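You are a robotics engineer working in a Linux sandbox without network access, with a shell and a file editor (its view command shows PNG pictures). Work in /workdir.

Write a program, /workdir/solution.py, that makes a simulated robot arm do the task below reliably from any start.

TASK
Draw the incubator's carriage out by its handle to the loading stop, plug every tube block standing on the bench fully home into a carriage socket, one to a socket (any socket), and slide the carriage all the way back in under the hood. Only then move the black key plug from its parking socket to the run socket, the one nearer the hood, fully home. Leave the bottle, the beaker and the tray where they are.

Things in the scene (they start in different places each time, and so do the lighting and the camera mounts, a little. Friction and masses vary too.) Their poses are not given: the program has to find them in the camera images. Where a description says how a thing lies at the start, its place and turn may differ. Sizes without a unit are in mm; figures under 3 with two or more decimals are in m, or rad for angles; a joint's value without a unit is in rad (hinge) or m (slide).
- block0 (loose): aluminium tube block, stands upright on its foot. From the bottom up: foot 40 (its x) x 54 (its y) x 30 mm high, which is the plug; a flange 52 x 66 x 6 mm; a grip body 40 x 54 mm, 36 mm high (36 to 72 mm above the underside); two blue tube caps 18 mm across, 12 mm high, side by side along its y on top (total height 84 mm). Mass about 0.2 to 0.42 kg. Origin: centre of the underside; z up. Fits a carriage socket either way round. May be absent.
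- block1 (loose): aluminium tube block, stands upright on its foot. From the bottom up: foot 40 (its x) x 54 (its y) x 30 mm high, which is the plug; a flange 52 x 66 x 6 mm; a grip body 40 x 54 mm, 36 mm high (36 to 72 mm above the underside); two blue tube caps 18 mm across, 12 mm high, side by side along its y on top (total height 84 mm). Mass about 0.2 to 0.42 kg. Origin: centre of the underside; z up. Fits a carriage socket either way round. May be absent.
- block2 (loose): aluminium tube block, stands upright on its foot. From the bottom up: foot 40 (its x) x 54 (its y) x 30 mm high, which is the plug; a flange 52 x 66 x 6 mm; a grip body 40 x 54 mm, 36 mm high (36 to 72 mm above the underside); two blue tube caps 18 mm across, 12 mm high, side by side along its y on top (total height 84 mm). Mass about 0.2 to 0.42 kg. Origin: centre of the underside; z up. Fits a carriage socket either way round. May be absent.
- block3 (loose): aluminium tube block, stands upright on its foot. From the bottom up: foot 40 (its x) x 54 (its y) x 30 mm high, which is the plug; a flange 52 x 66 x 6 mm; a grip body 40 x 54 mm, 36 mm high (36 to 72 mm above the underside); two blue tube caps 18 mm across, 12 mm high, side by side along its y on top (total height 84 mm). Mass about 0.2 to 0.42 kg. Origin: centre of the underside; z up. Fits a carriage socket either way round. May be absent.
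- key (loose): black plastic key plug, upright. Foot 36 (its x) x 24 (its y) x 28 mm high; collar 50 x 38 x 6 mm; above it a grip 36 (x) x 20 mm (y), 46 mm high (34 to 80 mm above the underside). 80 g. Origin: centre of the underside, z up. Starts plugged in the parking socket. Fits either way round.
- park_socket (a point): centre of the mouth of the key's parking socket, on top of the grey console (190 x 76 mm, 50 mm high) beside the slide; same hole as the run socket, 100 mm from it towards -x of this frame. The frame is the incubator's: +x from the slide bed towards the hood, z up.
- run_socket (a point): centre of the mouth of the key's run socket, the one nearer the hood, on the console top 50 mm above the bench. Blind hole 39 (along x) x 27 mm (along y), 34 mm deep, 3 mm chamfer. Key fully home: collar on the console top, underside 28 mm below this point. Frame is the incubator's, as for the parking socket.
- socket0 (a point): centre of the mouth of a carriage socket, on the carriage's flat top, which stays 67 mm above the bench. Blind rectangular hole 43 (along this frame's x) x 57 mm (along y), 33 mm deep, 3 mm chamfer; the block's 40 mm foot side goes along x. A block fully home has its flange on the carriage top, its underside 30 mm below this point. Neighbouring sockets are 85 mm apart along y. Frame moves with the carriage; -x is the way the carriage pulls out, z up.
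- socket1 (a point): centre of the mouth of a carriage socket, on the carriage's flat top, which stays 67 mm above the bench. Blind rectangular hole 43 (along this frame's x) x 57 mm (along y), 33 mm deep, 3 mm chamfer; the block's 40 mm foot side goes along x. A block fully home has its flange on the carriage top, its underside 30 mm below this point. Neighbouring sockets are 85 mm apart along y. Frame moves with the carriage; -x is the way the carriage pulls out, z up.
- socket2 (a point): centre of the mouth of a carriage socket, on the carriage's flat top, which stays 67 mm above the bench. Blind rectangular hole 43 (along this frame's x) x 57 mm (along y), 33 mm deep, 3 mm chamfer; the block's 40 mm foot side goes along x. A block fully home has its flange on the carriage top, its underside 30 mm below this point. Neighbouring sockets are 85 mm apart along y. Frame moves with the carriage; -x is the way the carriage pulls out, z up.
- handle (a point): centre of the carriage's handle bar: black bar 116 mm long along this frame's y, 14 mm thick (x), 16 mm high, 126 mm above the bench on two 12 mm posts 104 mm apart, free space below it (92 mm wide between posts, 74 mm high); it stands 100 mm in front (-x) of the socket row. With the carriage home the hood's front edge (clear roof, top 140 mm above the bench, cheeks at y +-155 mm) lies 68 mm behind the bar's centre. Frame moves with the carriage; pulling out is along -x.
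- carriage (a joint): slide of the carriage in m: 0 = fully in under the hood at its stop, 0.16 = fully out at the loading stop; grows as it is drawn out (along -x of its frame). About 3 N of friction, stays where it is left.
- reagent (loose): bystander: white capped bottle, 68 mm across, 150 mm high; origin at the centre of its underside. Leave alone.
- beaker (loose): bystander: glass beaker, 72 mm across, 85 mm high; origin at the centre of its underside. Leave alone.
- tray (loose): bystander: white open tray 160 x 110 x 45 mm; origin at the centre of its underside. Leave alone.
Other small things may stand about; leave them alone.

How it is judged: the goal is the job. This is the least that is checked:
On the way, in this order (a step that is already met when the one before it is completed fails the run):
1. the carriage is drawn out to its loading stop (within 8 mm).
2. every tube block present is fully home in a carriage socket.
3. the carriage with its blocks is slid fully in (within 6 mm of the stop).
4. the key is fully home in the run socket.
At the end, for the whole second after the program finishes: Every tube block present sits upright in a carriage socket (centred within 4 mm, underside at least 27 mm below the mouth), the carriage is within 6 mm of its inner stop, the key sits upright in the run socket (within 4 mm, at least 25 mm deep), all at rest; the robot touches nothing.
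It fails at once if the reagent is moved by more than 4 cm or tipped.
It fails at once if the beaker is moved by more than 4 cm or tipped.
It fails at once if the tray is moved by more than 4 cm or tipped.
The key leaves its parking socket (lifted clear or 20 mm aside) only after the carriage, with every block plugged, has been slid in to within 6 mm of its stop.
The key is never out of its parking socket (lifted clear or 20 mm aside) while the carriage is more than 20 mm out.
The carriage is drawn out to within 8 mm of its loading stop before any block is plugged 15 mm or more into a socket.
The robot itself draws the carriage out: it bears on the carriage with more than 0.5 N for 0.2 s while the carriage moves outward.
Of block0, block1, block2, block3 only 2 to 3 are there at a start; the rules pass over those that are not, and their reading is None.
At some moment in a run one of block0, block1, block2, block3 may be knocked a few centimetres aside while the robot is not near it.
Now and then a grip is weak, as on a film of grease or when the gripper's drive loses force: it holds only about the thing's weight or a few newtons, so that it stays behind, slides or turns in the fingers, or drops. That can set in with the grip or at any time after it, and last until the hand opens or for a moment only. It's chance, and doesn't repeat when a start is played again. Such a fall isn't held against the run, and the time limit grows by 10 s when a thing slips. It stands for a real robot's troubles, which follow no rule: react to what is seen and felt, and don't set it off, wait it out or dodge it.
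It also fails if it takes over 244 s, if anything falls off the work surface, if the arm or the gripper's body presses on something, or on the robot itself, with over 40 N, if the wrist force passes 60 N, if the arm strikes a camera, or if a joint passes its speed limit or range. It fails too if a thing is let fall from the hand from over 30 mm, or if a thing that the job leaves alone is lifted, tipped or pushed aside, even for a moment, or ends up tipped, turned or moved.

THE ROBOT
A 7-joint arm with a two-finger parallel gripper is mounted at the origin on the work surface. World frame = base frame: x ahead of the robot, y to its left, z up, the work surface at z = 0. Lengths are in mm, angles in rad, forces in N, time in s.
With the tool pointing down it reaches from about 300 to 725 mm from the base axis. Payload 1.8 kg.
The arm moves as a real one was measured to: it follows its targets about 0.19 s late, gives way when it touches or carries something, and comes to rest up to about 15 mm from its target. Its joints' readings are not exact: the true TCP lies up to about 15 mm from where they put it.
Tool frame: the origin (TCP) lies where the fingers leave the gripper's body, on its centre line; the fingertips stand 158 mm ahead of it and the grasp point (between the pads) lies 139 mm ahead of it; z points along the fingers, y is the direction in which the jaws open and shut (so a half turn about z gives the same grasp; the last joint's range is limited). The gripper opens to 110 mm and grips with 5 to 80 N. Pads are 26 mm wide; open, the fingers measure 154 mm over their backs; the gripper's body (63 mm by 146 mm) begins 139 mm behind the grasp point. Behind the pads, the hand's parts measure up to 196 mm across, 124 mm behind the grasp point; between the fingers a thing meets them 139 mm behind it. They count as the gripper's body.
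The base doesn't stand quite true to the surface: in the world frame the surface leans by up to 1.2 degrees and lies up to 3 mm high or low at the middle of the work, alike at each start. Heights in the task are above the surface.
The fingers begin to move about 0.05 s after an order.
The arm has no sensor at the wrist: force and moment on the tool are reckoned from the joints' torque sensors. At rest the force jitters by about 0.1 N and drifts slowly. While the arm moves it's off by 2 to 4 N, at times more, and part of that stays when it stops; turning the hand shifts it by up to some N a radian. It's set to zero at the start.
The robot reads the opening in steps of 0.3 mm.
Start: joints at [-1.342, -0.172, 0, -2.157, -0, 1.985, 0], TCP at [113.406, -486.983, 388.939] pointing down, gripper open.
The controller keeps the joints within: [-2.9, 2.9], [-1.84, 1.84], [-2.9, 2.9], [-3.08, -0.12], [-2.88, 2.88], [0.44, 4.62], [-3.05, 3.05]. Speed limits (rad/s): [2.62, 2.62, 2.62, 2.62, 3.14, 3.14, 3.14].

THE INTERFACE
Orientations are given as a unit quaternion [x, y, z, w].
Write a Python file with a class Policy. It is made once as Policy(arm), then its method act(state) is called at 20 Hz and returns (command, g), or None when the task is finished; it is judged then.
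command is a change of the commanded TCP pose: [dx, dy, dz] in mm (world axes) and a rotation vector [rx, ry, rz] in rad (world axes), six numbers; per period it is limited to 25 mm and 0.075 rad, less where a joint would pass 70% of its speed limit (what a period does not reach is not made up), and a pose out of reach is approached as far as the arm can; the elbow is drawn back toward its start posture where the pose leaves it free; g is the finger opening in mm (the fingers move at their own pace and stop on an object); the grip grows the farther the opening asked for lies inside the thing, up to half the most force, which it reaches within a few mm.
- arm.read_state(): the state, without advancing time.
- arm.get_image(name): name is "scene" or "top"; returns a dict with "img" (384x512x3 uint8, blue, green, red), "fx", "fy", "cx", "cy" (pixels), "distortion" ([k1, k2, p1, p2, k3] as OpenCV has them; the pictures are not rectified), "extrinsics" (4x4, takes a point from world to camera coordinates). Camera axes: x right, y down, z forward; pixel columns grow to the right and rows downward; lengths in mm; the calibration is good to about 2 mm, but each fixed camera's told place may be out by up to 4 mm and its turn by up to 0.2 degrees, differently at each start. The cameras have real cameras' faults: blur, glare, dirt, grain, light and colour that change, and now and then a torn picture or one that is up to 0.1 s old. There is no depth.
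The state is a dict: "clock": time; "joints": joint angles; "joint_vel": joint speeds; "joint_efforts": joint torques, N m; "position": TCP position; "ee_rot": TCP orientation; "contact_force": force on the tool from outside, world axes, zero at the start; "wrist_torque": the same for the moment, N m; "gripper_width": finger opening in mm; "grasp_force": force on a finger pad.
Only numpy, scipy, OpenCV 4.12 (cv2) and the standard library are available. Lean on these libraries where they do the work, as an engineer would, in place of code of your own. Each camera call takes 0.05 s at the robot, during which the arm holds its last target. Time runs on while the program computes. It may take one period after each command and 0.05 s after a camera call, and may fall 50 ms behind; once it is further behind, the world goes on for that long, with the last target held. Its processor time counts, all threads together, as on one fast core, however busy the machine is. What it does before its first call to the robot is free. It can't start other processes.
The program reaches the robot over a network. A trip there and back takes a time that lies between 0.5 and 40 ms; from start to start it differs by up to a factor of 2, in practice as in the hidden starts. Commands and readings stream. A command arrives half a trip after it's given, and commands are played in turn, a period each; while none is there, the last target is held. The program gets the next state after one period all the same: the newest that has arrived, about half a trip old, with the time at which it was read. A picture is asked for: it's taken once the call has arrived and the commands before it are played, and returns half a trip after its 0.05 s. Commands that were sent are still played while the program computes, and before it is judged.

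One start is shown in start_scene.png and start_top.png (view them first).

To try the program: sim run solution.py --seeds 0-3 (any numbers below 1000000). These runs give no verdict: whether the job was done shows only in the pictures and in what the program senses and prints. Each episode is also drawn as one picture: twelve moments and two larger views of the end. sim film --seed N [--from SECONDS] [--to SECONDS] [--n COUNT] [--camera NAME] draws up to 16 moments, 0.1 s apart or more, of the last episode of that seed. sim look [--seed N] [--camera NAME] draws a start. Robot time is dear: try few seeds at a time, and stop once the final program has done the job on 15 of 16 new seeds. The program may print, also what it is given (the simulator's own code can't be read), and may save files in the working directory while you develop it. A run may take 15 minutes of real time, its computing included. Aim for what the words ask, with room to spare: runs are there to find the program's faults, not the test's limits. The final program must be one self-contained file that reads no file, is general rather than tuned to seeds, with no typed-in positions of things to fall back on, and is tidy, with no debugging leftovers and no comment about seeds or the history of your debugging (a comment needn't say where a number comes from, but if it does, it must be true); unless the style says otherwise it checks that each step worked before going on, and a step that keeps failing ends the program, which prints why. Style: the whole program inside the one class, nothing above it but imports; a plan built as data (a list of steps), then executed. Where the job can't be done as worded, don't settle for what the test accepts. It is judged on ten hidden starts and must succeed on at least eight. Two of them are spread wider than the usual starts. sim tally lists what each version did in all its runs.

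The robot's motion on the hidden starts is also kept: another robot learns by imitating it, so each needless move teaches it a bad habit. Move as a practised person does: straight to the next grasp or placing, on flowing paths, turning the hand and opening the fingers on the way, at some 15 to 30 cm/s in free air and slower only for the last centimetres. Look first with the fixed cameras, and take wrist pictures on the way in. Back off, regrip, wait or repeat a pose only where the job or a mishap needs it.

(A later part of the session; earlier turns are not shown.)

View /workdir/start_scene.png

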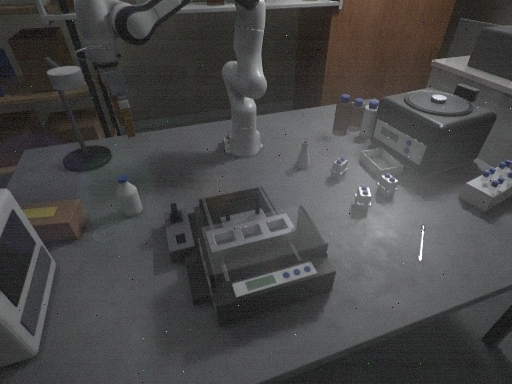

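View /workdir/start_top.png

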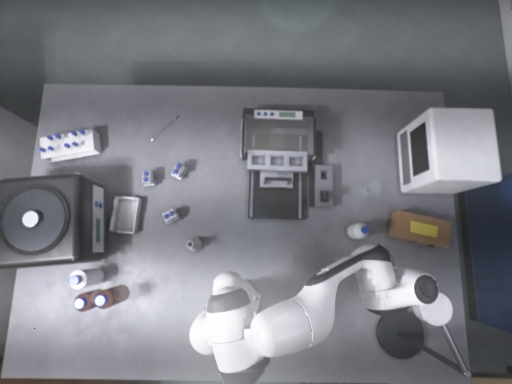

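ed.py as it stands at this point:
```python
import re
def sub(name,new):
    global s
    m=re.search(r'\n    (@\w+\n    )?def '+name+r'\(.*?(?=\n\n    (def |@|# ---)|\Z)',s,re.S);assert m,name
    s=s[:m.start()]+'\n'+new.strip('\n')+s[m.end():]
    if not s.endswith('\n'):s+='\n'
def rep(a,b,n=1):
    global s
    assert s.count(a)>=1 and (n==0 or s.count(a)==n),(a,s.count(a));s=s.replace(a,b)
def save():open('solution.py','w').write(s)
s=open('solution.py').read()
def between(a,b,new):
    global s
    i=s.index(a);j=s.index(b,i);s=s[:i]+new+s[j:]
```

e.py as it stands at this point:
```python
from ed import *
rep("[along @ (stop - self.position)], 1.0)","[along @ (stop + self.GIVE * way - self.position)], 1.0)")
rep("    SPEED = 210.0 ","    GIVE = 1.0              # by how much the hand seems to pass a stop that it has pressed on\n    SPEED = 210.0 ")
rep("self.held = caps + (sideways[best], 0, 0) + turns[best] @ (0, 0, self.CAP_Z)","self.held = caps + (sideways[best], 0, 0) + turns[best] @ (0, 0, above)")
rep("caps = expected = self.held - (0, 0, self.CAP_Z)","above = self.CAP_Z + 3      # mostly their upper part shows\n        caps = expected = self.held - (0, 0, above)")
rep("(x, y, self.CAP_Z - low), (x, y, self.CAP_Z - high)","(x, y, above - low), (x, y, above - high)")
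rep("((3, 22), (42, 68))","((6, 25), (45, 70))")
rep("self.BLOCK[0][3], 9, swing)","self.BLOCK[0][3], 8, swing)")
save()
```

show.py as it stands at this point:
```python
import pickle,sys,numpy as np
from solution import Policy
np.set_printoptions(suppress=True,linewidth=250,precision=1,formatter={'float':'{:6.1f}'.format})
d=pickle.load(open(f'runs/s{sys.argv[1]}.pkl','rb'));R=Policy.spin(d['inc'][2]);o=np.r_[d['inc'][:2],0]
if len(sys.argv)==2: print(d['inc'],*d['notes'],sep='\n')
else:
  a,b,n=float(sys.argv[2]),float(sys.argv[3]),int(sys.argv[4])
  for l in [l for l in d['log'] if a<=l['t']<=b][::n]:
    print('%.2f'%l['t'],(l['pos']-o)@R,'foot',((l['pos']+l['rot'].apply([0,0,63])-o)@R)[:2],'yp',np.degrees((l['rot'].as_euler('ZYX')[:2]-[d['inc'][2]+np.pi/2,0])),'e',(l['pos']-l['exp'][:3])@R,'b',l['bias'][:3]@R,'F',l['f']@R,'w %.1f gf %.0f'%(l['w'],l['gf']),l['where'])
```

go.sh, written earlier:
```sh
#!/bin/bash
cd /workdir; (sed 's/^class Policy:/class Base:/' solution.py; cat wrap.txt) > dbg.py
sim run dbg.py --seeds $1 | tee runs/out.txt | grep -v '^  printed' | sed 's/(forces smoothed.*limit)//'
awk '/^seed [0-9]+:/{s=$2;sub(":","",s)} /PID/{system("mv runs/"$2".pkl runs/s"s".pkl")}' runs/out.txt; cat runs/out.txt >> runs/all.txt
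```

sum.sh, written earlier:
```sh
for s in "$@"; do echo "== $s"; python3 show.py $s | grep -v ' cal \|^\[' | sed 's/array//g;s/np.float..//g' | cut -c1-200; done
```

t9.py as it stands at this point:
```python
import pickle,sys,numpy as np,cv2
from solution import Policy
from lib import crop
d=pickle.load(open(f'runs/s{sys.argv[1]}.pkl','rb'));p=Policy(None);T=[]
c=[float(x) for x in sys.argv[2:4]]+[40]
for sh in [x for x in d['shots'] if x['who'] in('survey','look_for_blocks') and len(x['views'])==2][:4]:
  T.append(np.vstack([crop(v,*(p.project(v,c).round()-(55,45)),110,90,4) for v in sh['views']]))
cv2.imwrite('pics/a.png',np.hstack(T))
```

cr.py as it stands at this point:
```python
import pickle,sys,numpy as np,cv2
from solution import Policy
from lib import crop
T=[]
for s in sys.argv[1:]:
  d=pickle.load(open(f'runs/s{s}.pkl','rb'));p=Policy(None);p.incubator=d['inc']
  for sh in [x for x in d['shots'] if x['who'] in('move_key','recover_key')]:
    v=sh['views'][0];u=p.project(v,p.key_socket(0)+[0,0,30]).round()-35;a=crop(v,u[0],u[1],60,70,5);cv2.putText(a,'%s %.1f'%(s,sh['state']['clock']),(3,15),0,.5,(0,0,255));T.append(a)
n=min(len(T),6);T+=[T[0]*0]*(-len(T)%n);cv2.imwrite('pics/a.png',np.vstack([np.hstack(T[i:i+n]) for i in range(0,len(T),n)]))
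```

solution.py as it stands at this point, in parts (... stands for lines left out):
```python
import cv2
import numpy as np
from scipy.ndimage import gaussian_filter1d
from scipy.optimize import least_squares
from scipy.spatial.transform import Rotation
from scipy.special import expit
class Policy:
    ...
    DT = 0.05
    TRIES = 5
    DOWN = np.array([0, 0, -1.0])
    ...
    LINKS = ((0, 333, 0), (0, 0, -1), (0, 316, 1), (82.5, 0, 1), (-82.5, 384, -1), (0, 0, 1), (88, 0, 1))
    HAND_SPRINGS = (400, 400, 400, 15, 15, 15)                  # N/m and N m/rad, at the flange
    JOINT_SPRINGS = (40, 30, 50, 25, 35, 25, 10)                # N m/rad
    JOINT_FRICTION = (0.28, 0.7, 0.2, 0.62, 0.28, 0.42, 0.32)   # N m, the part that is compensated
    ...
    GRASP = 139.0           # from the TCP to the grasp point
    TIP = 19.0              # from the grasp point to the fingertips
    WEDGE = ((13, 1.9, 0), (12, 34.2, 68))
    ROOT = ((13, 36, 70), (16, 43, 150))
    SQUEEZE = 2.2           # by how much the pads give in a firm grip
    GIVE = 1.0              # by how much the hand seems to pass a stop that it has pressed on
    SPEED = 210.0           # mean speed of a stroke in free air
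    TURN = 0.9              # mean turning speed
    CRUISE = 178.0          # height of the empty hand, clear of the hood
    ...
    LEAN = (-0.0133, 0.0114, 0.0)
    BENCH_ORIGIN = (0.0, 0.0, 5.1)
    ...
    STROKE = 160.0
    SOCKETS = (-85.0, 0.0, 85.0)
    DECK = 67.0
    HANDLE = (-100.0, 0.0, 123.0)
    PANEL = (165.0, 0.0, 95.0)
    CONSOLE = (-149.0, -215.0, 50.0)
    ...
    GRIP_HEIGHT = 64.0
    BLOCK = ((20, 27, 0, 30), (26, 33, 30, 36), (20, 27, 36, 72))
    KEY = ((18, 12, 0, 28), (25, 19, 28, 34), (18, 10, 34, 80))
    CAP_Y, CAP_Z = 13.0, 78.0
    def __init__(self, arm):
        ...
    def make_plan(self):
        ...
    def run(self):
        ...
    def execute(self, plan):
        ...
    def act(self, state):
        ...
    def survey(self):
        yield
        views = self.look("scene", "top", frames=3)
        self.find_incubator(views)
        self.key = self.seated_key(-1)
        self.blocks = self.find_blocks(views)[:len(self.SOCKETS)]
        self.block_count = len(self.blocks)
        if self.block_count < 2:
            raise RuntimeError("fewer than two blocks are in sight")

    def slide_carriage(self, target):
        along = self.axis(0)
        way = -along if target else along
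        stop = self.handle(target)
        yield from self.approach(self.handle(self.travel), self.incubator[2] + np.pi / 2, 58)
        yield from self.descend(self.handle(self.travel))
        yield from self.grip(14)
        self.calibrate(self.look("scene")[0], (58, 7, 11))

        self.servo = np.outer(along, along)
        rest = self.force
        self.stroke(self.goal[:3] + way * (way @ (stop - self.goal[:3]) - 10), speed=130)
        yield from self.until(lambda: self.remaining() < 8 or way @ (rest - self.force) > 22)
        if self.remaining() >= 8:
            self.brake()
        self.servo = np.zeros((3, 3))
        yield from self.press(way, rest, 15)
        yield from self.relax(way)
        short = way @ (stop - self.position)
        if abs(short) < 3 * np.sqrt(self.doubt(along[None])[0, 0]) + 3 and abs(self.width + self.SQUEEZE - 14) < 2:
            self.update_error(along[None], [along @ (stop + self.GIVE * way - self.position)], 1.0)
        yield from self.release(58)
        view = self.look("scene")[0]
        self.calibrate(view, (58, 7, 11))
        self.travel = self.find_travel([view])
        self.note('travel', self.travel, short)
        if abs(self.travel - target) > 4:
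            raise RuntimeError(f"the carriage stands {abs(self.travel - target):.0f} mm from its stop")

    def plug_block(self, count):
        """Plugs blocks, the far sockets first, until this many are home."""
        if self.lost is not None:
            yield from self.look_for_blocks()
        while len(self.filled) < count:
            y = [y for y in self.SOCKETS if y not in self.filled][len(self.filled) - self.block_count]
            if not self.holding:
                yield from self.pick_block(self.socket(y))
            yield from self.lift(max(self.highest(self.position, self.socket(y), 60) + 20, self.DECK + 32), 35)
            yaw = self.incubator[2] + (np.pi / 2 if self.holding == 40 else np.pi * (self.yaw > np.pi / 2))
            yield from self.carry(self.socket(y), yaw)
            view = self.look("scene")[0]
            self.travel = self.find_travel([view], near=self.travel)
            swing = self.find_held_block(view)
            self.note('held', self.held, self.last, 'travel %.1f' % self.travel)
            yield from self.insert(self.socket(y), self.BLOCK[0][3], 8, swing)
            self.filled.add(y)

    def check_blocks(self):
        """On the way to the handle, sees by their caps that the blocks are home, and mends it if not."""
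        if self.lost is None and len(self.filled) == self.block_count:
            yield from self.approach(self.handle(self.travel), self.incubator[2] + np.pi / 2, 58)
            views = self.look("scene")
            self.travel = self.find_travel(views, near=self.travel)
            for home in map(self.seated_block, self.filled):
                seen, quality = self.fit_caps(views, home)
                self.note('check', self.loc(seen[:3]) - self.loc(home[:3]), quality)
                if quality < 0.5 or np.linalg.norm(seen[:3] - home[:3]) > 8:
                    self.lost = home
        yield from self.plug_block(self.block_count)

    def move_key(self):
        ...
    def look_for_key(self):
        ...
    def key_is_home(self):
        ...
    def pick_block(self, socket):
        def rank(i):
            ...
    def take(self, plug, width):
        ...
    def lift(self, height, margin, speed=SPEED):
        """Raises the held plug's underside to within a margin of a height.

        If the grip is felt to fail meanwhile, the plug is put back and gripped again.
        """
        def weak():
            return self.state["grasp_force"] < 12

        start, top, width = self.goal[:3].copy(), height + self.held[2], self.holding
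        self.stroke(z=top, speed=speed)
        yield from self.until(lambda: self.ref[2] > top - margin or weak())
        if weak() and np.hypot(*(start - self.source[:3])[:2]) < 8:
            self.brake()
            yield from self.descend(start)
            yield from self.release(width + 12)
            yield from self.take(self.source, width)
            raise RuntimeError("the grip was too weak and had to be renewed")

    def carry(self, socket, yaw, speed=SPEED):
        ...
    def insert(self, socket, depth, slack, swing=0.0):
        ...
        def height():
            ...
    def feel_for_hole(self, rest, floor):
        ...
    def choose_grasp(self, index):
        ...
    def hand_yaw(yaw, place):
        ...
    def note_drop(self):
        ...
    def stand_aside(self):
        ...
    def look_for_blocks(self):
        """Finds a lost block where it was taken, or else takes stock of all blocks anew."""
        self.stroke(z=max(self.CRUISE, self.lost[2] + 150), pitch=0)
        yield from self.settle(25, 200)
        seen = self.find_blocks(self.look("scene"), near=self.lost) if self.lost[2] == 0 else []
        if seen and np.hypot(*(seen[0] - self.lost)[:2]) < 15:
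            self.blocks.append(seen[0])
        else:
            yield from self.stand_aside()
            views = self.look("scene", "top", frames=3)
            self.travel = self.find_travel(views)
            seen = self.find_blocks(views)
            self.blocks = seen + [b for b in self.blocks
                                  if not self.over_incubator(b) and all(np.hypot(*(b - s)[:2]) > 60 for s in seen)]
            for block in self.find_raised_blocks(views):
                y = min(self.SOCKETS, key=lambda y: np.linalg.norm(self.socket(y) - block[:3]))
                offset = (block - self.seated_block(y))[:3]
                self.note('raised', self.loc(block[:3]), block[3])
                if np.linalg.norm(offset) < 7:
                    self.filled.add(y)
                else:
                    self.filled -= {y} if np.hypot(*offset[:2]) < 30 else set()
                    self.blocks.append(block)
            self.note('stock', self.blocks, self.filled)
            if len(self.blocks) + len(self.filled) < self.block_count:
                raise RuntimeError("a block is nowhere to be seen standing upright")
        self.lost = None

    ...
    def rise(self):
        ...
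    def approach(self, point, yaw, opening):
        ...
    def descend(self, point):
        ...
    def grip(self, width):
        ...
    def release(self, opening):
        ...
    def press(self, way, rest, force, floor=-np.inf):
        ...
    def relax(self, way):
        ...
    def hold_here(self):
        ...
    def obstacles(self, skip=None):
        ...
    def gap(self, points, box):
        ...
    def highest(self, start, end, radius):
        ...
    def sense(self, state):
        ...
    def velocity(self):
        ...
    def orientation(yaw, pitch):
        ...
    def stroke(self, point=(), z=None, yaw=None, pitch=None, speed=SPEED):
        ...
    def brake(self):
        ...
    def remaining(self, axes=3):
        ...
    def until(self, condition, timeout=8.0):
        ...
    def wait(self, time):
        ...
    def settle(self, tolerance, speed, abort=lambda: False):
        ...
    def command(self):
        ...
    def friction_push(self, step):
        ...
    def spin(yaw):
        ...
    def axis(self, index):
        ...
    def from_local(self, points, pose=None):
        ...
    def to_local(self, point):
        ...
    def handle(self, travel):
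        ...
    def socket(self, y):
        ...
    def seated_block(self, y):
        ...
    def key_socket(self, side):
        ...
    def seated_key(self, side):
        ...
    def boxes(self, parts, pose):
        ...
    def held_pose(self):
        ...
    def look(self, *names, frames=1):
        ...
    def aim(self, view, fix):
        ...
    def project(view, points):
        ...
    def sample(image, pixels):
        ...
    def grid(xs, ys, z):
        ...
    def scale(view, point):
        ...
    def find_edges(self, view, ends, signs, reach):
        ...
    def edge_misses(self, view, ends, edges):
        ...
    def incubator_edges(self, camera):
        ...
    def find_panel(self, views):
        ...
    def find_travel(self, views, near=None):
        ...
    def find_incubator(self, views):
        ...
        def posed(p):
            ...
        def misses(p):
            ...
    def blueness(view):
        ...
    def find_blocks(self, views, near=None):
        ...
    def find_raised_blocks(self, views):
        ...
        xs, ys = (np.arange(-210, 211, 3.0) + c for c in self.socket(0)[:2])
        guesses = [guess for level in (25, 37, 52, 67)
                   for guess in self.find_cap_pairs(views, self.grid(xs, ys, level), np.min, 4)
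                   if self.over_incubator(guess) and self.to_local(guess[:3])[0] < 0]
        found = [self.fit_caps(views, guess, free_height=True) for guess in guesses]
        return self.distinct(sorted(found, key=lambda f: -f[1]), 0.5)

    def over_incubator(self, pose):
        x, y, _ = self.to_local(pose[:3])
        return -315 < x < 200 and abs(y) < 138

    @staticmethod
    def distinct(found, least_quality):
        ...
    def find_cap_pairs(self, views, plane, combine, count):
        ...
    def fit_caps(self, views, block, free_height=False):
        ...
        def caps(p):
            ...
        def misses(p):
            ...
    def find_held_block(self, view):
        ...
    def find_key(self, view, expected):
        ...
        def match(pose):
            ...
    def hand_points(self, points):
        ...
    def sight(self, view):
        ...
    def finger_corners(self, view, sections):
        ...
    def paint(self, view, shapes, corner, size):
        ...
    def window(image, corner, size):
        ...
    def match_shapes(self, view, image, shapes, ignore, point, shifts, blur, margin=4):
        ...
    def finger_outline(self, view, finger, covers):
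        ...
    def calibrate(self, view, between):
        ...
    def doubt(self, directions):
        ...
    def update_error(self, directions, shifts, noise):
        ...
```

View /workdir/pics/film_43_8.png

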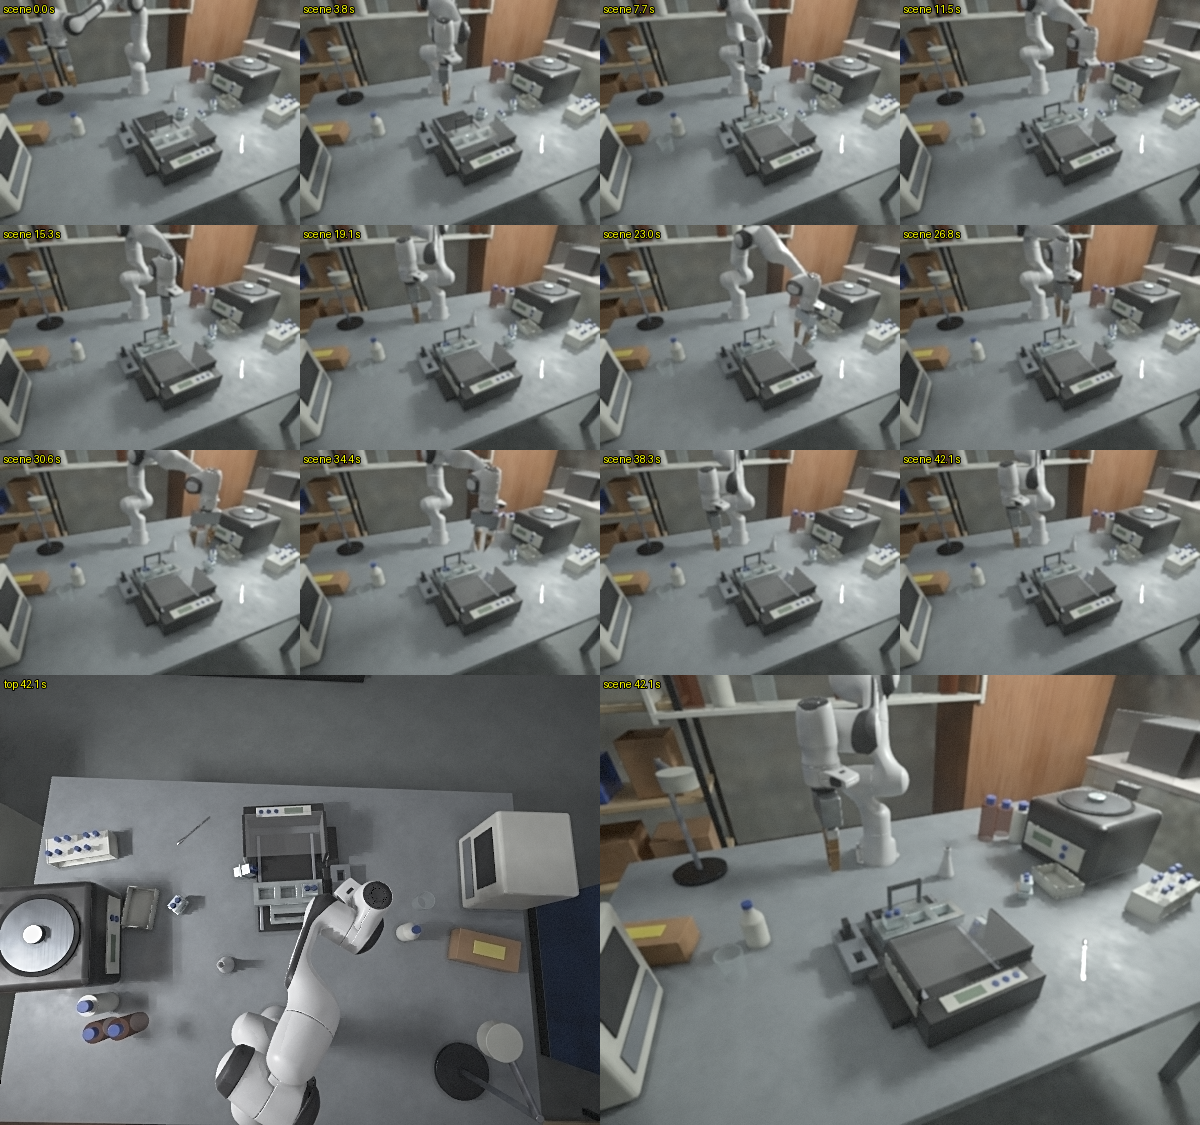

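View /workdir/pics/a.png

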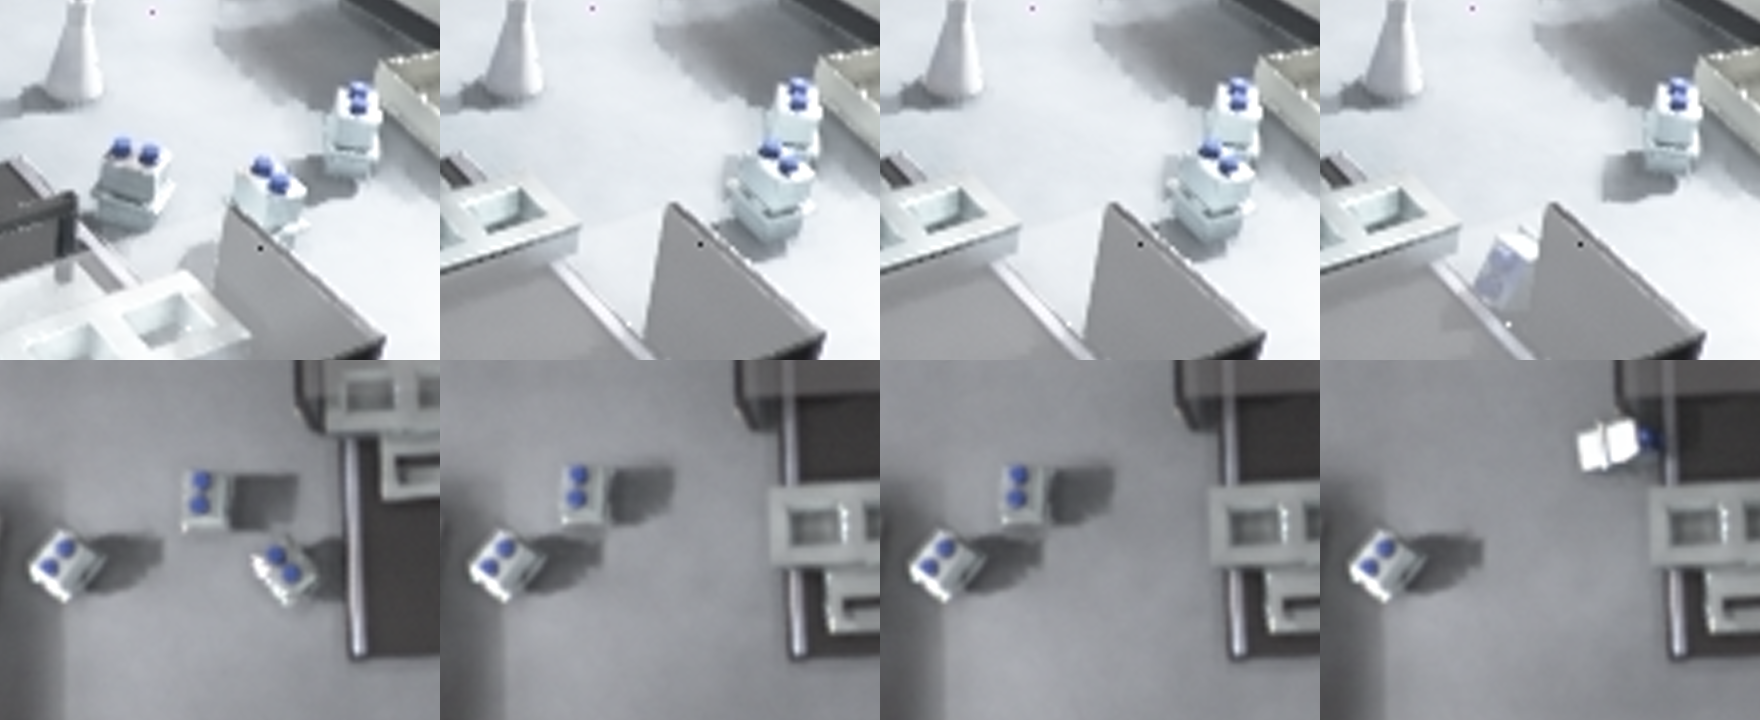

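```bash
cd /workdir && cat > sp.py <<'EOF'
import pickle,sys,numpy as np
d=pickle.load(open(sys.argv[1],'rb'));L=d['log'];i=0
key=lambda l:'/'.join(w for w in l['where'].split('/') if w not in('until','wait'))
while i<len(L)-1:
    j=i
    while j<len(L)-1 and key(L[j])==key(L[i]):j+=1
    P=np.array([l['pos'] for l in L[i:j+1]]);t=np.array([l['t'] for l in L[i:j+1]]);v=np.linalg.norm(np.diff(P,axis=0),axis=1)/np.maximum(np.diff(t),.01)
    print('%5.2f %4.2f %-45s'%(t[0],t[-1]-t[0],key(L[i])),' '.join('%d'%x for x in v[::2]));i=j
EOF
python3 sp.py keep/s10.pkl
```

```text
 0.00 0.05 survey                                        0
 0.05 3.93 slide_carriage/approach                       1 3 21 47 81 117 148 176 199 218 236 259 275 287 293 294 294 297 303 306 307 296 273 259 256 252 240 215 177
 3.98 1.50 slide_carriage/descend/settle                 165 140 99 92 124 144 121 64 19 10 21 21 19 14 8
 5.47 0.35 slide_carriage/grip                           9 11 1 150
 5.83 0.90 slide_carriage                                0 0 1 33 88 138 173 191 192
 6.72 0.60 slide_carriage/press                          185 162 134 99 5 1
 7.33 0.20 slide_carriage/relax                          0 5
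 7.53 0.30 slide_carriage/release                        0 10 0
 7.83 0.41 plug_block/pick_block/approach/rise           0 1 27 85
 8.23 0.95 plug_block/pick_block/approach                116 161 169 158 192 255 298 312 300 259
 9.18 1.30 plug_block/pick_block/take/descend/settle     220 128 72 89 134 181 207 204 172 118 49 3 11
10.48 0.30 plug_block/pick_block/take/grip               16 17 5
10.78 0.50 plug_block/lift                               0 5 28 85 155
11.28 1.15 plug_block/carry                              186 221 215 185 183 237 299 329 335 323 298 268
12.43 0.95 plug_block/carry/settle                       248 202 141 84 40 24 30 29 19 13
13.38 1.15 plug_block/insert                             1 7 22 34 41 44 43 40 36 33 32
14.53 0.70 plug_block/insert/press                       33 36 43 49 51 15 1
15.23 0.20 plug_block/insert/relax                       1 5
15.43 0.20 plug_block/insert/release                     0 12
15.63 0.45 plug_block/pick_block/approach/rise           16 7 29 81 147
16.08 2.10 plug_block/pick_block/approach                174 199 176 124 115 167 213 244 267 284 297 307 311 312 309 301 289 274 253 230 204
18.18 1.40 plug_block/pick_block/take/descend/settle     163 101 67 89 138 186 211 205 171 114 45 3 14 21
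19.58 0.30 plug_block/pick_block/take/grip               18 15 3
19.88 0.65 plug_block/lift                               2 3 28 90 170 237
20.53 1.65 plug_block/carry                              269 261 216 156 127 186 243 278 301 316 324 326 321 308 288 262 229
22.18 1.20 plug_block/carry/settle                       209 166 119 101 131 149 119 54 11 21 24 16
23.38 1.21 plug_block/insert                             0 2 14 31 43 47 45 40 36 33 33 33
24.59 0.75 plug_block/insert/press                       33 36 42 49 46 10 3 0
25.34 0.20 plug_block/insert/relax                       0 4
25.54 0.20 plug_block/insert/release                     0 9
25.74 0.45 plug_block/pick_block/approach/rise           12 5 31 81 147
26.19 1.80 plug_block/pick_block/approach                174 199 173 132 130 186 237 269 292 307 315 318 316 307 293 273 244 213
27.99 1.45 plug_block/pick_block/take/descend/settle     168 91 62 86 140 189 210 203 170 117 52 4 26 27
29.44 0.30 plug_block/pick_block/take/grip               11 9 4
29.74 0.65 plug_block/lift                               0 3 23 77 159 230
30.39 1.40 plug_block/carry                              267 263 224 173 161 206 262 298 315 317 312 302 286 261
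31.79 1.20 plug_block/carry/settle                       227 186 130 111 128 141 113 54 11 25 29 19
32.99 0.90 plug_block/insert                             0 1 9 23 36 44 46 41 22
33.89 1.20 plug_block/insert/feel_for_hole               8 0 6 22 27 3 16 35 45 24 34 44
35.09 0.75 plug_block/insert/press                       29 7 24 47 59 50 1 0
35.84 0.20 plug_block/insert/relax                       0 1
36.04 0.20 plug_block/insert/release                     0 6
36.24 0.40 check_blocks/approach/rise                    7 4 26 77
36.64 0.70 check_blocks/approach                         144 188 184 159 168 234 257
37.34 0.10 slide_carriage/approach                       226
37.44 1.00 slide_carriage/descend/settle                 179 109 61 98 139 149 118 54 9 19
38.44 0.35 slide_carriage/grip                           23 15 15 14
38.79 1.06 slide_carriage                                0 0 1 21 72 125 164 188 196 189
39.85 1.05 slide_carriage/press                          171 143 116 87 64 52 0 1 1 1 0
40.90 0.20 slide_carriage/relax                          0 6
41.10 0.30 slide_carriage/release                        2 69 29
41.40 0.35 move_key/approach/rise                        2 2 29
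41.75 1.00 move_key/approach                             83 138 156 165 204 283 330 338 325 295
42.75 1.30 move_key/take/descend/settle                  247 182 105 98 154 197 203 168 97 27 23 35 24
44.05 0.30 move_key/take/grip                            5 1 4
44.35 0.50 move_key/lift                                 1 2 15 69 132
44.85 0.60 move_key/carry                                155 179 144 101 107 140
45.45 0.90 move_key/carry/settle                         162 163 157 126 83 41 6 25 15
46.35 1.00 move_key/insert                               12 11 10 22 35 45 48 46 41 37
47.35 0.80 move_key/insert/press                         33 34 41 48 51 10 1 2
48.15 0.20 move_key/insert/relax                         1 6
48.35 0.20 move_key/insert/release                       0 6
48.55 1.00 move_key/look_for_key/settle                  12 3 28 88 161 218 238 215 152 63
```

```bash
cd /workdir && cat > e.py <<'EOF'
from ed import *
between("            seen = self.find_blocks(views)\n","            for block in self.find_raised_blocks","            self.blocks = self.find_blocks(views)\n")
save()
EOF
python3 e.py; cat > t10.py <<'EOF'
import pickle,glob,numpy as np,cv2
from solution import Policy
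class Arm:
    def __init__(s,d):s.d=d;s.i=0
    def get_image(s,n):s.i+=1;return s.d[n][s.i%4]
T=[]
for k,f in enumerate(sorted(glob.glob('data/g*'))):
    p=Policy(Arm(pickle.load(open(f,'rb'))));v=p.look('scene','top',frames=3);p.find_incubator(v);b=p.find_blocks(v);p.travel=160
    print(k,len(b),len(p.find_raised_blocks(v)),end='; ')
    a=p.sample(v[1]['img'],p.project(v[1],p.grid(np.arange(750,100,-2.5),np.arange(600,-550,-2.5),50)));a=np.uint8(np.clip(a*150/np.median(a),0,255));px=lambda q:(int((600-q[1])/2.5),int((750-q[0])/2.5))
    for x in b:
        for y in(-85,85):cv2.line(a,px(x),px(p.socket(y)),(0,255,0))
    T.append(a)
cv2.imwrite('pics/a.png',np.vstack([np.hstack(T[i:i+4]) for i in range(0,16,4)]))
EOF
OMP_NUM_THREADS=1 python3 t10.py
```

View /workdir/pics/a.png

```text
0 3 0; 1 3 0; 2 2 0; 3 2 0; 4 2 0; 5 2 0; 6 2 0; 7 2 0; 8 3 0; 9 3 0; 10 3 0; 11 2 0; 12 3 0; 13 3 0; 14 2 0; 15 2 0;
```

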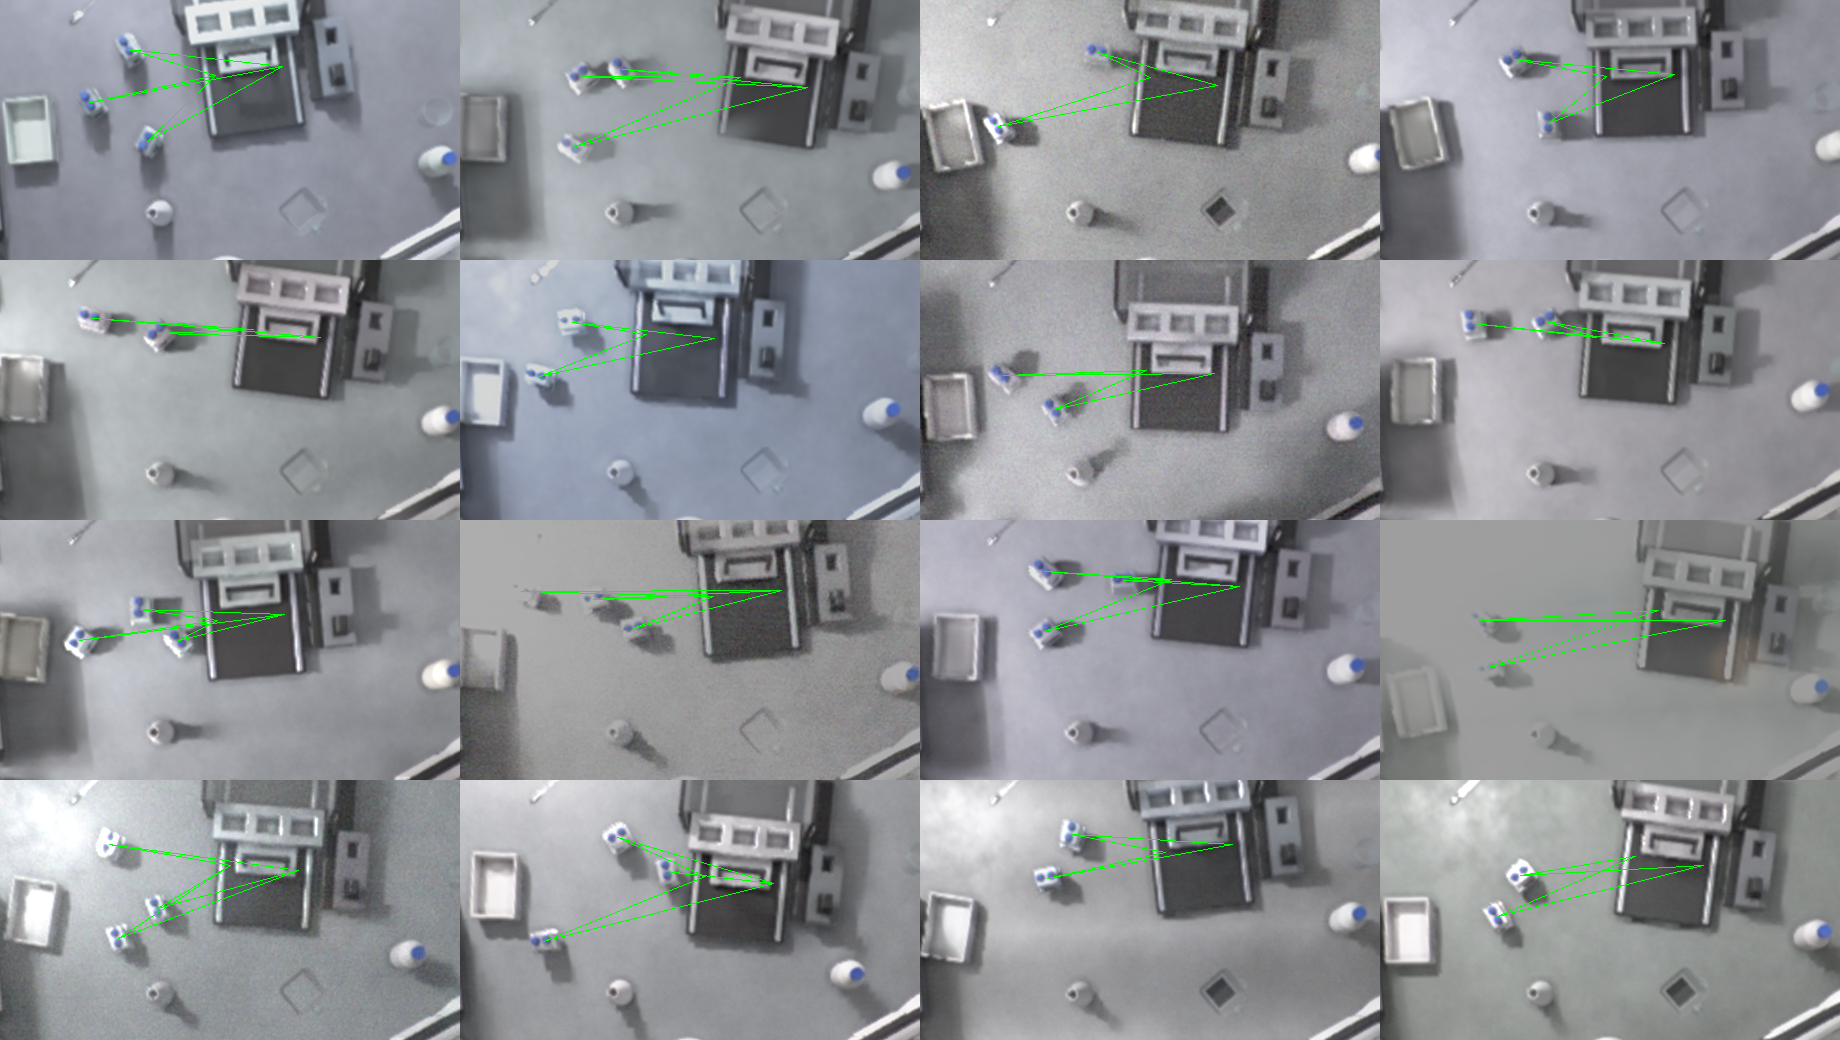

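```bash
cd /workdir && cat > e.py <<'EOF'
from ed import *
between("            for home in map(self.seated_block, self.filled):","        yield from self.plug_block(self.block_count)",'''            self.lost = next((self.seated_block(y) for y in self.filled if not self.block_is_home(view, y)), None)
''')
rep('''            views = self.look("scene")
            self.travel = self.find_travel(views, near=self.travel)''','''            view = self.look("scene")[0]
            self.travel = self.find_travel([view], near=self.travel)''')
rep("            self.blocks = self.find_blocks(views)\n            for","            self.blocks = self.find_blocks(views)\n            self.filled |= {y for y in self.SOCKETS if self.block_is_home(views[0], y)}\n            for")
rep("    def over_incubator(self, pose):",'''    def block_is_home(self, view, y):
        seen, quality = self.fit_caps([view], self.seated_block(y))
        self.note('check', self.loc(seen[:3]) - self.loc(self.seated_block(y)[:3]), quality)
        return quality > 0.5 and np.linalg.norm((seen - self.seated_block(y))[:3]) < 8

    def over_incubator(self, pose):''')
rep("TRIES = 5","TRIES = 6")
save()
EOF
python3 e.py
cat > inj.txt <<'EOF'

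Wrapped=Policy
class Policy(Wrapped):
    todo=None; till=-1; weak=False
    def act(s,st):
        if s.todo is None: s.todo=list(INJ)
        if st['clock']<s.till+0.15: st=dict(st,grasp_force=40)
        if s.weak: st=dict(st,grasp_force=min(5,st['grasp_force']))
        r=super().act(st)
        if not s.holding: s.weak=False
        if r is None: return r
        if s.todo and s.holding and not s.weak and st['clock']>s.till+1 and eval(s.todo[0][1:],dict(s=s,np=np,w=s.stack(),z=s.position[2]-s.held[2],d=np.hypot(*(s.position-s.source[:3])[:2]),l=s.loc(s.position))):
            c=s.todo.pop(0); s.note('INJECT',c)
            if c[0]=='W': s.weak=True
            else: s.till=st['clock']+(0.7 if 'lift' in s.stack() else 0.25); s.g=s.holding+2
        return (r[0],s.g) if st['clock']<s.till else r
EOF
./go.sh 3 "[\"W'lift' in w and z>3\", \"D'carry' in w and s.remaining(2)<6\", \"Ws.holding==36 and 'lift' in w\", \"Ds.holding==36 and 'lift' in w\", \"Ds.holding==36 and d>45\"]"; sh sum.sh 3
```

```text
seed 3: ran (24.87 s, 1.36 s of it while the program computed)
  peaks : {'wrist_N': 17.59, 'joint_speed': 0.29}
    13.1 s, plug block 1: the grip was too weak and had to be renewed
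    15.7 s, plug block 1: it slipped out of the fingers
    17.7 s, plug block 1: a block is nowhere to be seen standing upright
    19.4 s, plug block 1: a block is nowhere to be seen standing upright
    21.3 s, plug block 1: a block is nowhere to be seen standing upright
    23.1 s, plug block 1: a block is nowhere to be seen standing upright
    giving up: could not plug block 1 in 6 tries
    PID 23915 dq [ 5.1  6.1  5.  -9.3  2.7 -4.3 -0. ] [ 0.1  0.4 -1.6]
seed 3 drawn, picture: /workdir/pics/film_44_3.png
1 run
== 3
7.35 touch [-8.2]
7.71 travel 158.84427553210506 7.226608347161715
9.56 relook [0.7 0.3 0.  0. ]
11.51 INJECT W'lift' in w and z>3
11.56 WEAK 5 37.808 plug_block/lift/descend/settle/until
15.26 INJECT D'carry' in w and s.remaining(2)<6
17.67 check [0. 0. 0.] 1.3066098725200703e-07
17.67 check [0. 0. 0.] 2.1565656471711492e-07
17.67 check [0. 0. 0.] 9.613942908437423e-08
17.67 stock [([600.6, 264.7,   0. ,   0.6])] set()
19.43 check [0. 0. 0.] 1.9577784005075927e-07
19.43 check [0. 0. 0.] 1.623900696134939e-07
19.43 check [0. 0. 0.] 9.097670794488977e-08
19.43 stock [([600.6, 264.7,   0. ,   0.6])] set()
21.29 check [0. 0. 0.] 1.1057964999228176e-07
21.29 check [0. 0. 0.] 9.59107527842562e-08
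21.29 check [0. 0. 0.] 1.0748877510291521e-07
21.29 stock [([600.6, 264.7,   0. ,   0.6])] set()
23.12 check [0. 0. 0.] 1.5954387599936837e-07
23.12 check [0. 0. 0.] 0.0
23.12 check [0. 0. 0.] 1.2540986404907528e-07
23.12 stock [([600.6, 264.7,   0. ,   0.6])] set()
```

```bash
cd /workdir && cp runs/s3.pkl keep/top3.pkl; python3 t9.py 3 520 -40; python3 show.py 3 11.3 13.3 2 | cut -c1-210
```

View /workdir/pics/a.png

```text
11.31 [-272.1  233.1   62.7] foot [-272.9  233.3] yp [-270.1   -0.8] e [   0.0    0.0 -154.0] b [   1.4   -0.1    7.2] F [  -1.4   -2.4   -3.0] w 37.8 gf 40 plug_block/lift/until
11.41 [-272.4  232.9   63.3] foot [-273.3  233.0] yp [-270.1   -0.8] e [  -0.3   -0.2 -153.4] b [   1.4   -0.0    7.2] F [  -1.1   -2.2   -5.3] w 37.8 gf 40 plug_block/lift/until
11.51 [-273.0  232.3   67.1] foot [-274.1  232.3] yp [-270.1   -1.0] e [  -0.9   -0.8 -149.6] b [   1.6    0.1    7.5] F [  -1.0   -2.2   -7.3] w 37.8 gf 40 plug_block/lift/until
11.61 [-272.5  231.7   77.6] foot [-273.8  231.5] yp [-270.1   -1.2] e [  -0.4   -1.4   15.0] b [   1.6    0.2    7.8] F [  -1.1   -2.0   -7.4] w 37.8 gf 5 plug_block/lift/descend/settle/until
11.71 [-269.2  232.1   94.1] foot [-270.2  231.9] yp [-270.1   -0.9] e [   2.9   -1.0   31.4] b [   1.3    0.4    8.2] F [  -1.5   -2.6   -4.0] w 37.8 gf 5 plug_block/lift/descend/settle/until
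11.81 [-264.9  233.5  104.4] foot [-264.7  233.5] yp [-270.1    0.1] e [   7.2    0.4   41.7] b [  -0.6    0.3    8.7] F [  -0.8   -2.9   -3.6] w 37.8 gf 5 plug_block/lift/descend/settle/until
11.91 [-266.6  233.5  103.5] foot [-266.5  233.4] yp [-270.2    0.1] e [   5.5    0.4   40.8] b [  -1.6    0.1    8.4] F [   0.3   -2.3   -3.6] w 37.8 gf 5 plug_block/lift/descend/settle/until
12.01 [-271.5  232.5   94.3] foot [-271.9  232.3] yp [-270.4   -0.3] e [   0.6   -0.6   31.7] b [  -1.6    0.2    8.1] F [  -0.3   -2.2   -2.6] w 37.8 gf 5 plug_block/lift/descend/settle/until
12.11 [-276.0  231.7   81.1] foot [-276.8  231.6] yp [-270.5   -0.7] e [  -3.9   -1.4   18.4] b [  -1.1    0.4    7.7] F [   0.1   -2.5   -3.4] w 37.8 gf 5 plug_block/lift/descend/settle/until
12.21 [-279.1  231.3   69.2] foot [-280.3  231.1] yp [-270.5   -1.1] e [  -7.1   -1.8    6.5] b [   0.4    0.8    7.3] F [  -0.9   -2.2   -4.3] w 37.8 gf 5 plug_block/lift/descend/settle/until
12.31 [-279.7  231.4   62.5] foot [-281.1  231.3] yp [-270.6   -1.3] e [  -7.6   -1.6   -0.2] b [   2.2    1.2    7.2] F [  -4.2   -3.2    8.5] w 37.8 gf 5 plug_block/lift/release/until
12.41 [-277.5  232.2   63.4] foot [-278.7  232.2] yp [-270.6   -1.1] e [  -5.4   -0.8    0.7] b [   3.2    1.3    6.8] F [  -1.4   -3.4   -1.6] w 45.4 gf 0 plug_block/lift/release/until
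12.51 [-274.3  233.1   65.6] foot [-275.2  233.1] yp [-270.6   -0.8] e [  -0.5   -0.2    1.6] b [   5.4    1.2    3.5] F [  -1.9   -2.5   -2.6] w 51.1 gf 0 plug_block/lift/take/descend/settle/until
12.61 [-271.9  233.5   67.2] foot [-272.6  233.7] yp [-270.6   -0.6] e [   1.9    0.2    3.2] b [   4.6    1.1    3.1] F [  -1.1   -2.1   -2.9] w 52.0 gf 0 plug_block/lift/take/descend/settle/until
12.71 [-271.4  233.5   67.3] foot [-272.0  233.6] yp [-270.7   -0.6] e [   2.4    0.2    3.3] b [   4.0    1.0    2.5] F [  -1.5   -2.5   -2.9] w 52.0 gf 0 plug_block/lift/take/descend/settle/until
12.81 [-271.6  233.5   66.6] foot [-272.3  233.6] yp [-270.7   -0.6] e [   2.2    0.1    2.6] b [   4.0    1.0    2.5] F [  -1.4   -2.3   -2.1] w 52.0 gf 0 plug_block/lift/take/grip/until
12.91 [-271.7  233.5   66.1] foot [-272.4  233.6] yp [-270.6   -0.6] e [   2.1    0.2    2.1] b [   4.0    1.0    2.5] F [  -1.3   -2.1   -1.6] w 37.8 gf 40 plug_block/lift/take/grip/wait/until
13.01 [-271.8  233.2   65.5] foot [-272.6  233.2] yp [-270.6   -0.7] e [   0.0   -0.0 -154.0] b [   1.9    0.8    0.4] F [  -1.4   -2.2   -1.7] w 37.8 gf 40 plug_block/lift/until
13.16 [-271.8  233.2   65.5] foot [-272.6  233.3] yp [-270.6   -0.7] e [   0.0    0.0 -154.0] b [   1.9    0.8    0.4] F [  -1.4   -2.2   -1.6] w 37.8 gf 40 plug_block/lift/until
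13.26 [-271.8  233.2   65.6] foot [-272.5  233.3] yp [-270.6   -0.7] e [   0.0    0.0 -153.9] b [   1.9    0.8    0.7] F [  -1.4   -2.3   -4.5] w 37.8 gf 40 plug_block/lift/until
```

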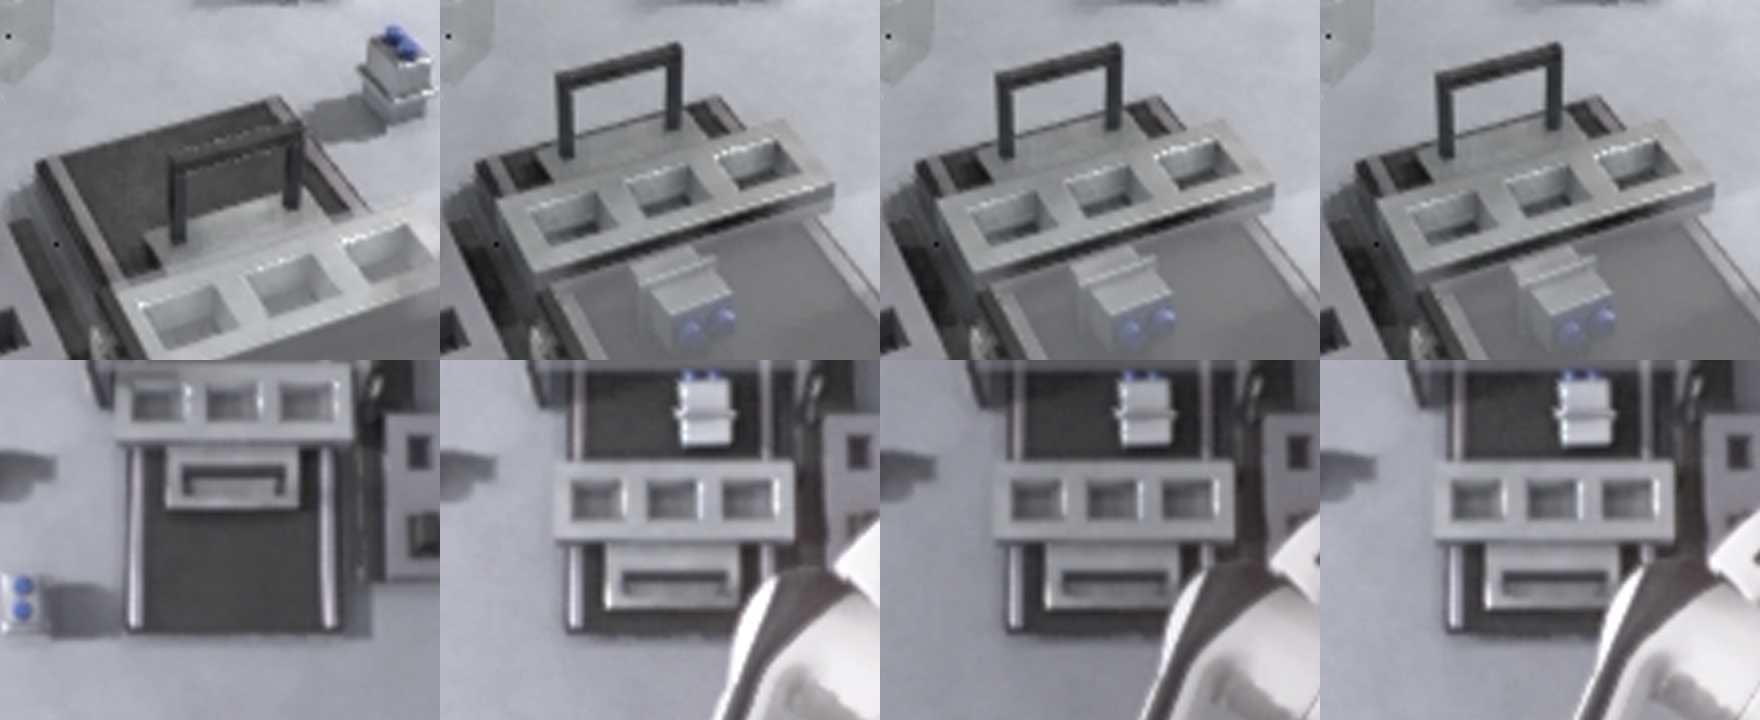

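```bash
cd /workdir && cat > e.py <<'EOF'
from ed import *
rep('''            self.brake()
            yield from self.descend(start)
''','''            self.brake()
            yield from self.settle(6, 50)
            yield from self.descend(start)
''')
save()
EOF
python3 e.py; ./go.sh 2 "[\"Ws.holding==36 and 'lift' in w and z>25\", \"Ds.holding==36 and 'lift' in w\", \"Ds.holding==36 and d>35\"]"; sh sum.sh 2; sed -i "s/'move_key','recover_key'/'look_for_key',/" cr.py; python3 cr.py 2
```

View /workdir/pics/a.png

```text
seed 2: ran (51.71 s, 1.37 s of it while the program computed)
  peaks : {'wrist_N': 17.97, 'joint_speed': 0.41}
    35.5 s, move the key: the grip was too weak and had to be renewed
    36.3 s, move the key: it slipped out of the fingers
    40.7 s, move the key: it slipped out of the fingers
    done
    PID 26712 dq [ 8.   3.5  7.3 -4.5  2.8 -2.5 -0. ] [ 0.2 -0.7 -3.1]
seed 2 drawn, picture: /workdir/pics/film_45_2.png
1 run
== 2
7.62 touch [-7.7]
7.97 travel 158.78511751956165 6.7385063712339575
9.42 relook [-0.6  0.7  0.   0. ]
13.38 held [ 2.6  0.  61.2] {'score': 0.88, 'was': ([ 1.6, -0. , 62.2]), 'caps': ([  0.6,   0. , -19.8]), 'side': 2.0, 'swing': 0.0, 'edge': 6.2} travel 159.2
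14.12 entry [-1.   0.5  3.6] 20
15.12 pressed short -0.1 at [ -0.1  -0.3 -30.1] [-158.    -2.2   98.1]
18.02 relook [-1.9  2.   0.  -0.1]
23.32 held [-2.1  0.  67. ] {'score': 0.86, 'was': ([-2.1, -0. , 64.5]), 'caps': ([ -3.1,   0. , -14. ]), 'side': 1.0, 'swing': 0.0, 'edge': 6.4} travel 158.6
24.02 entry [-1.1 -0.2  2. ] 20
25.02 pressed short -2.3 at [ -0.5   0.3 -32.3] [-158.4   88.3  101.7]
26.52 check [-0.2  0.2  0. ] 0.9331910746617931
26.52 check [-0.5  0.1  0. ] 0.9557900164222672
30.08 touch [1.4]
30.43 travel 0.4691121492143113 0.4175380662285489
33.68 INJECT Ws.holding==36 and 'lift' in w and z>25
33.73 WEAK 5 34.0 move_key/lift/settle/until
35.53 INJECT Ds.holding==36 and 'lift' in w
37.08 key [58.2 11.5] 0.44848177 [-165. -215.   50.]
40.29 INJECT Ds.holding==36 and d>35
41.54 key [29.8 23. ] 0.4147274 [-141. -207.   50.]
45.84 entry [-0.4  1.2  2.3] 20
47.99 search 2.05 [ -95.5 -216.4  104.3]
48.69 pressed short -0.1 at [  2.5   0.2 -28.1] [ -96.4 -215.1   86.1]
50.09 key [19.6 48.6] 0.3348152 [ -93. -215.   50.]
```

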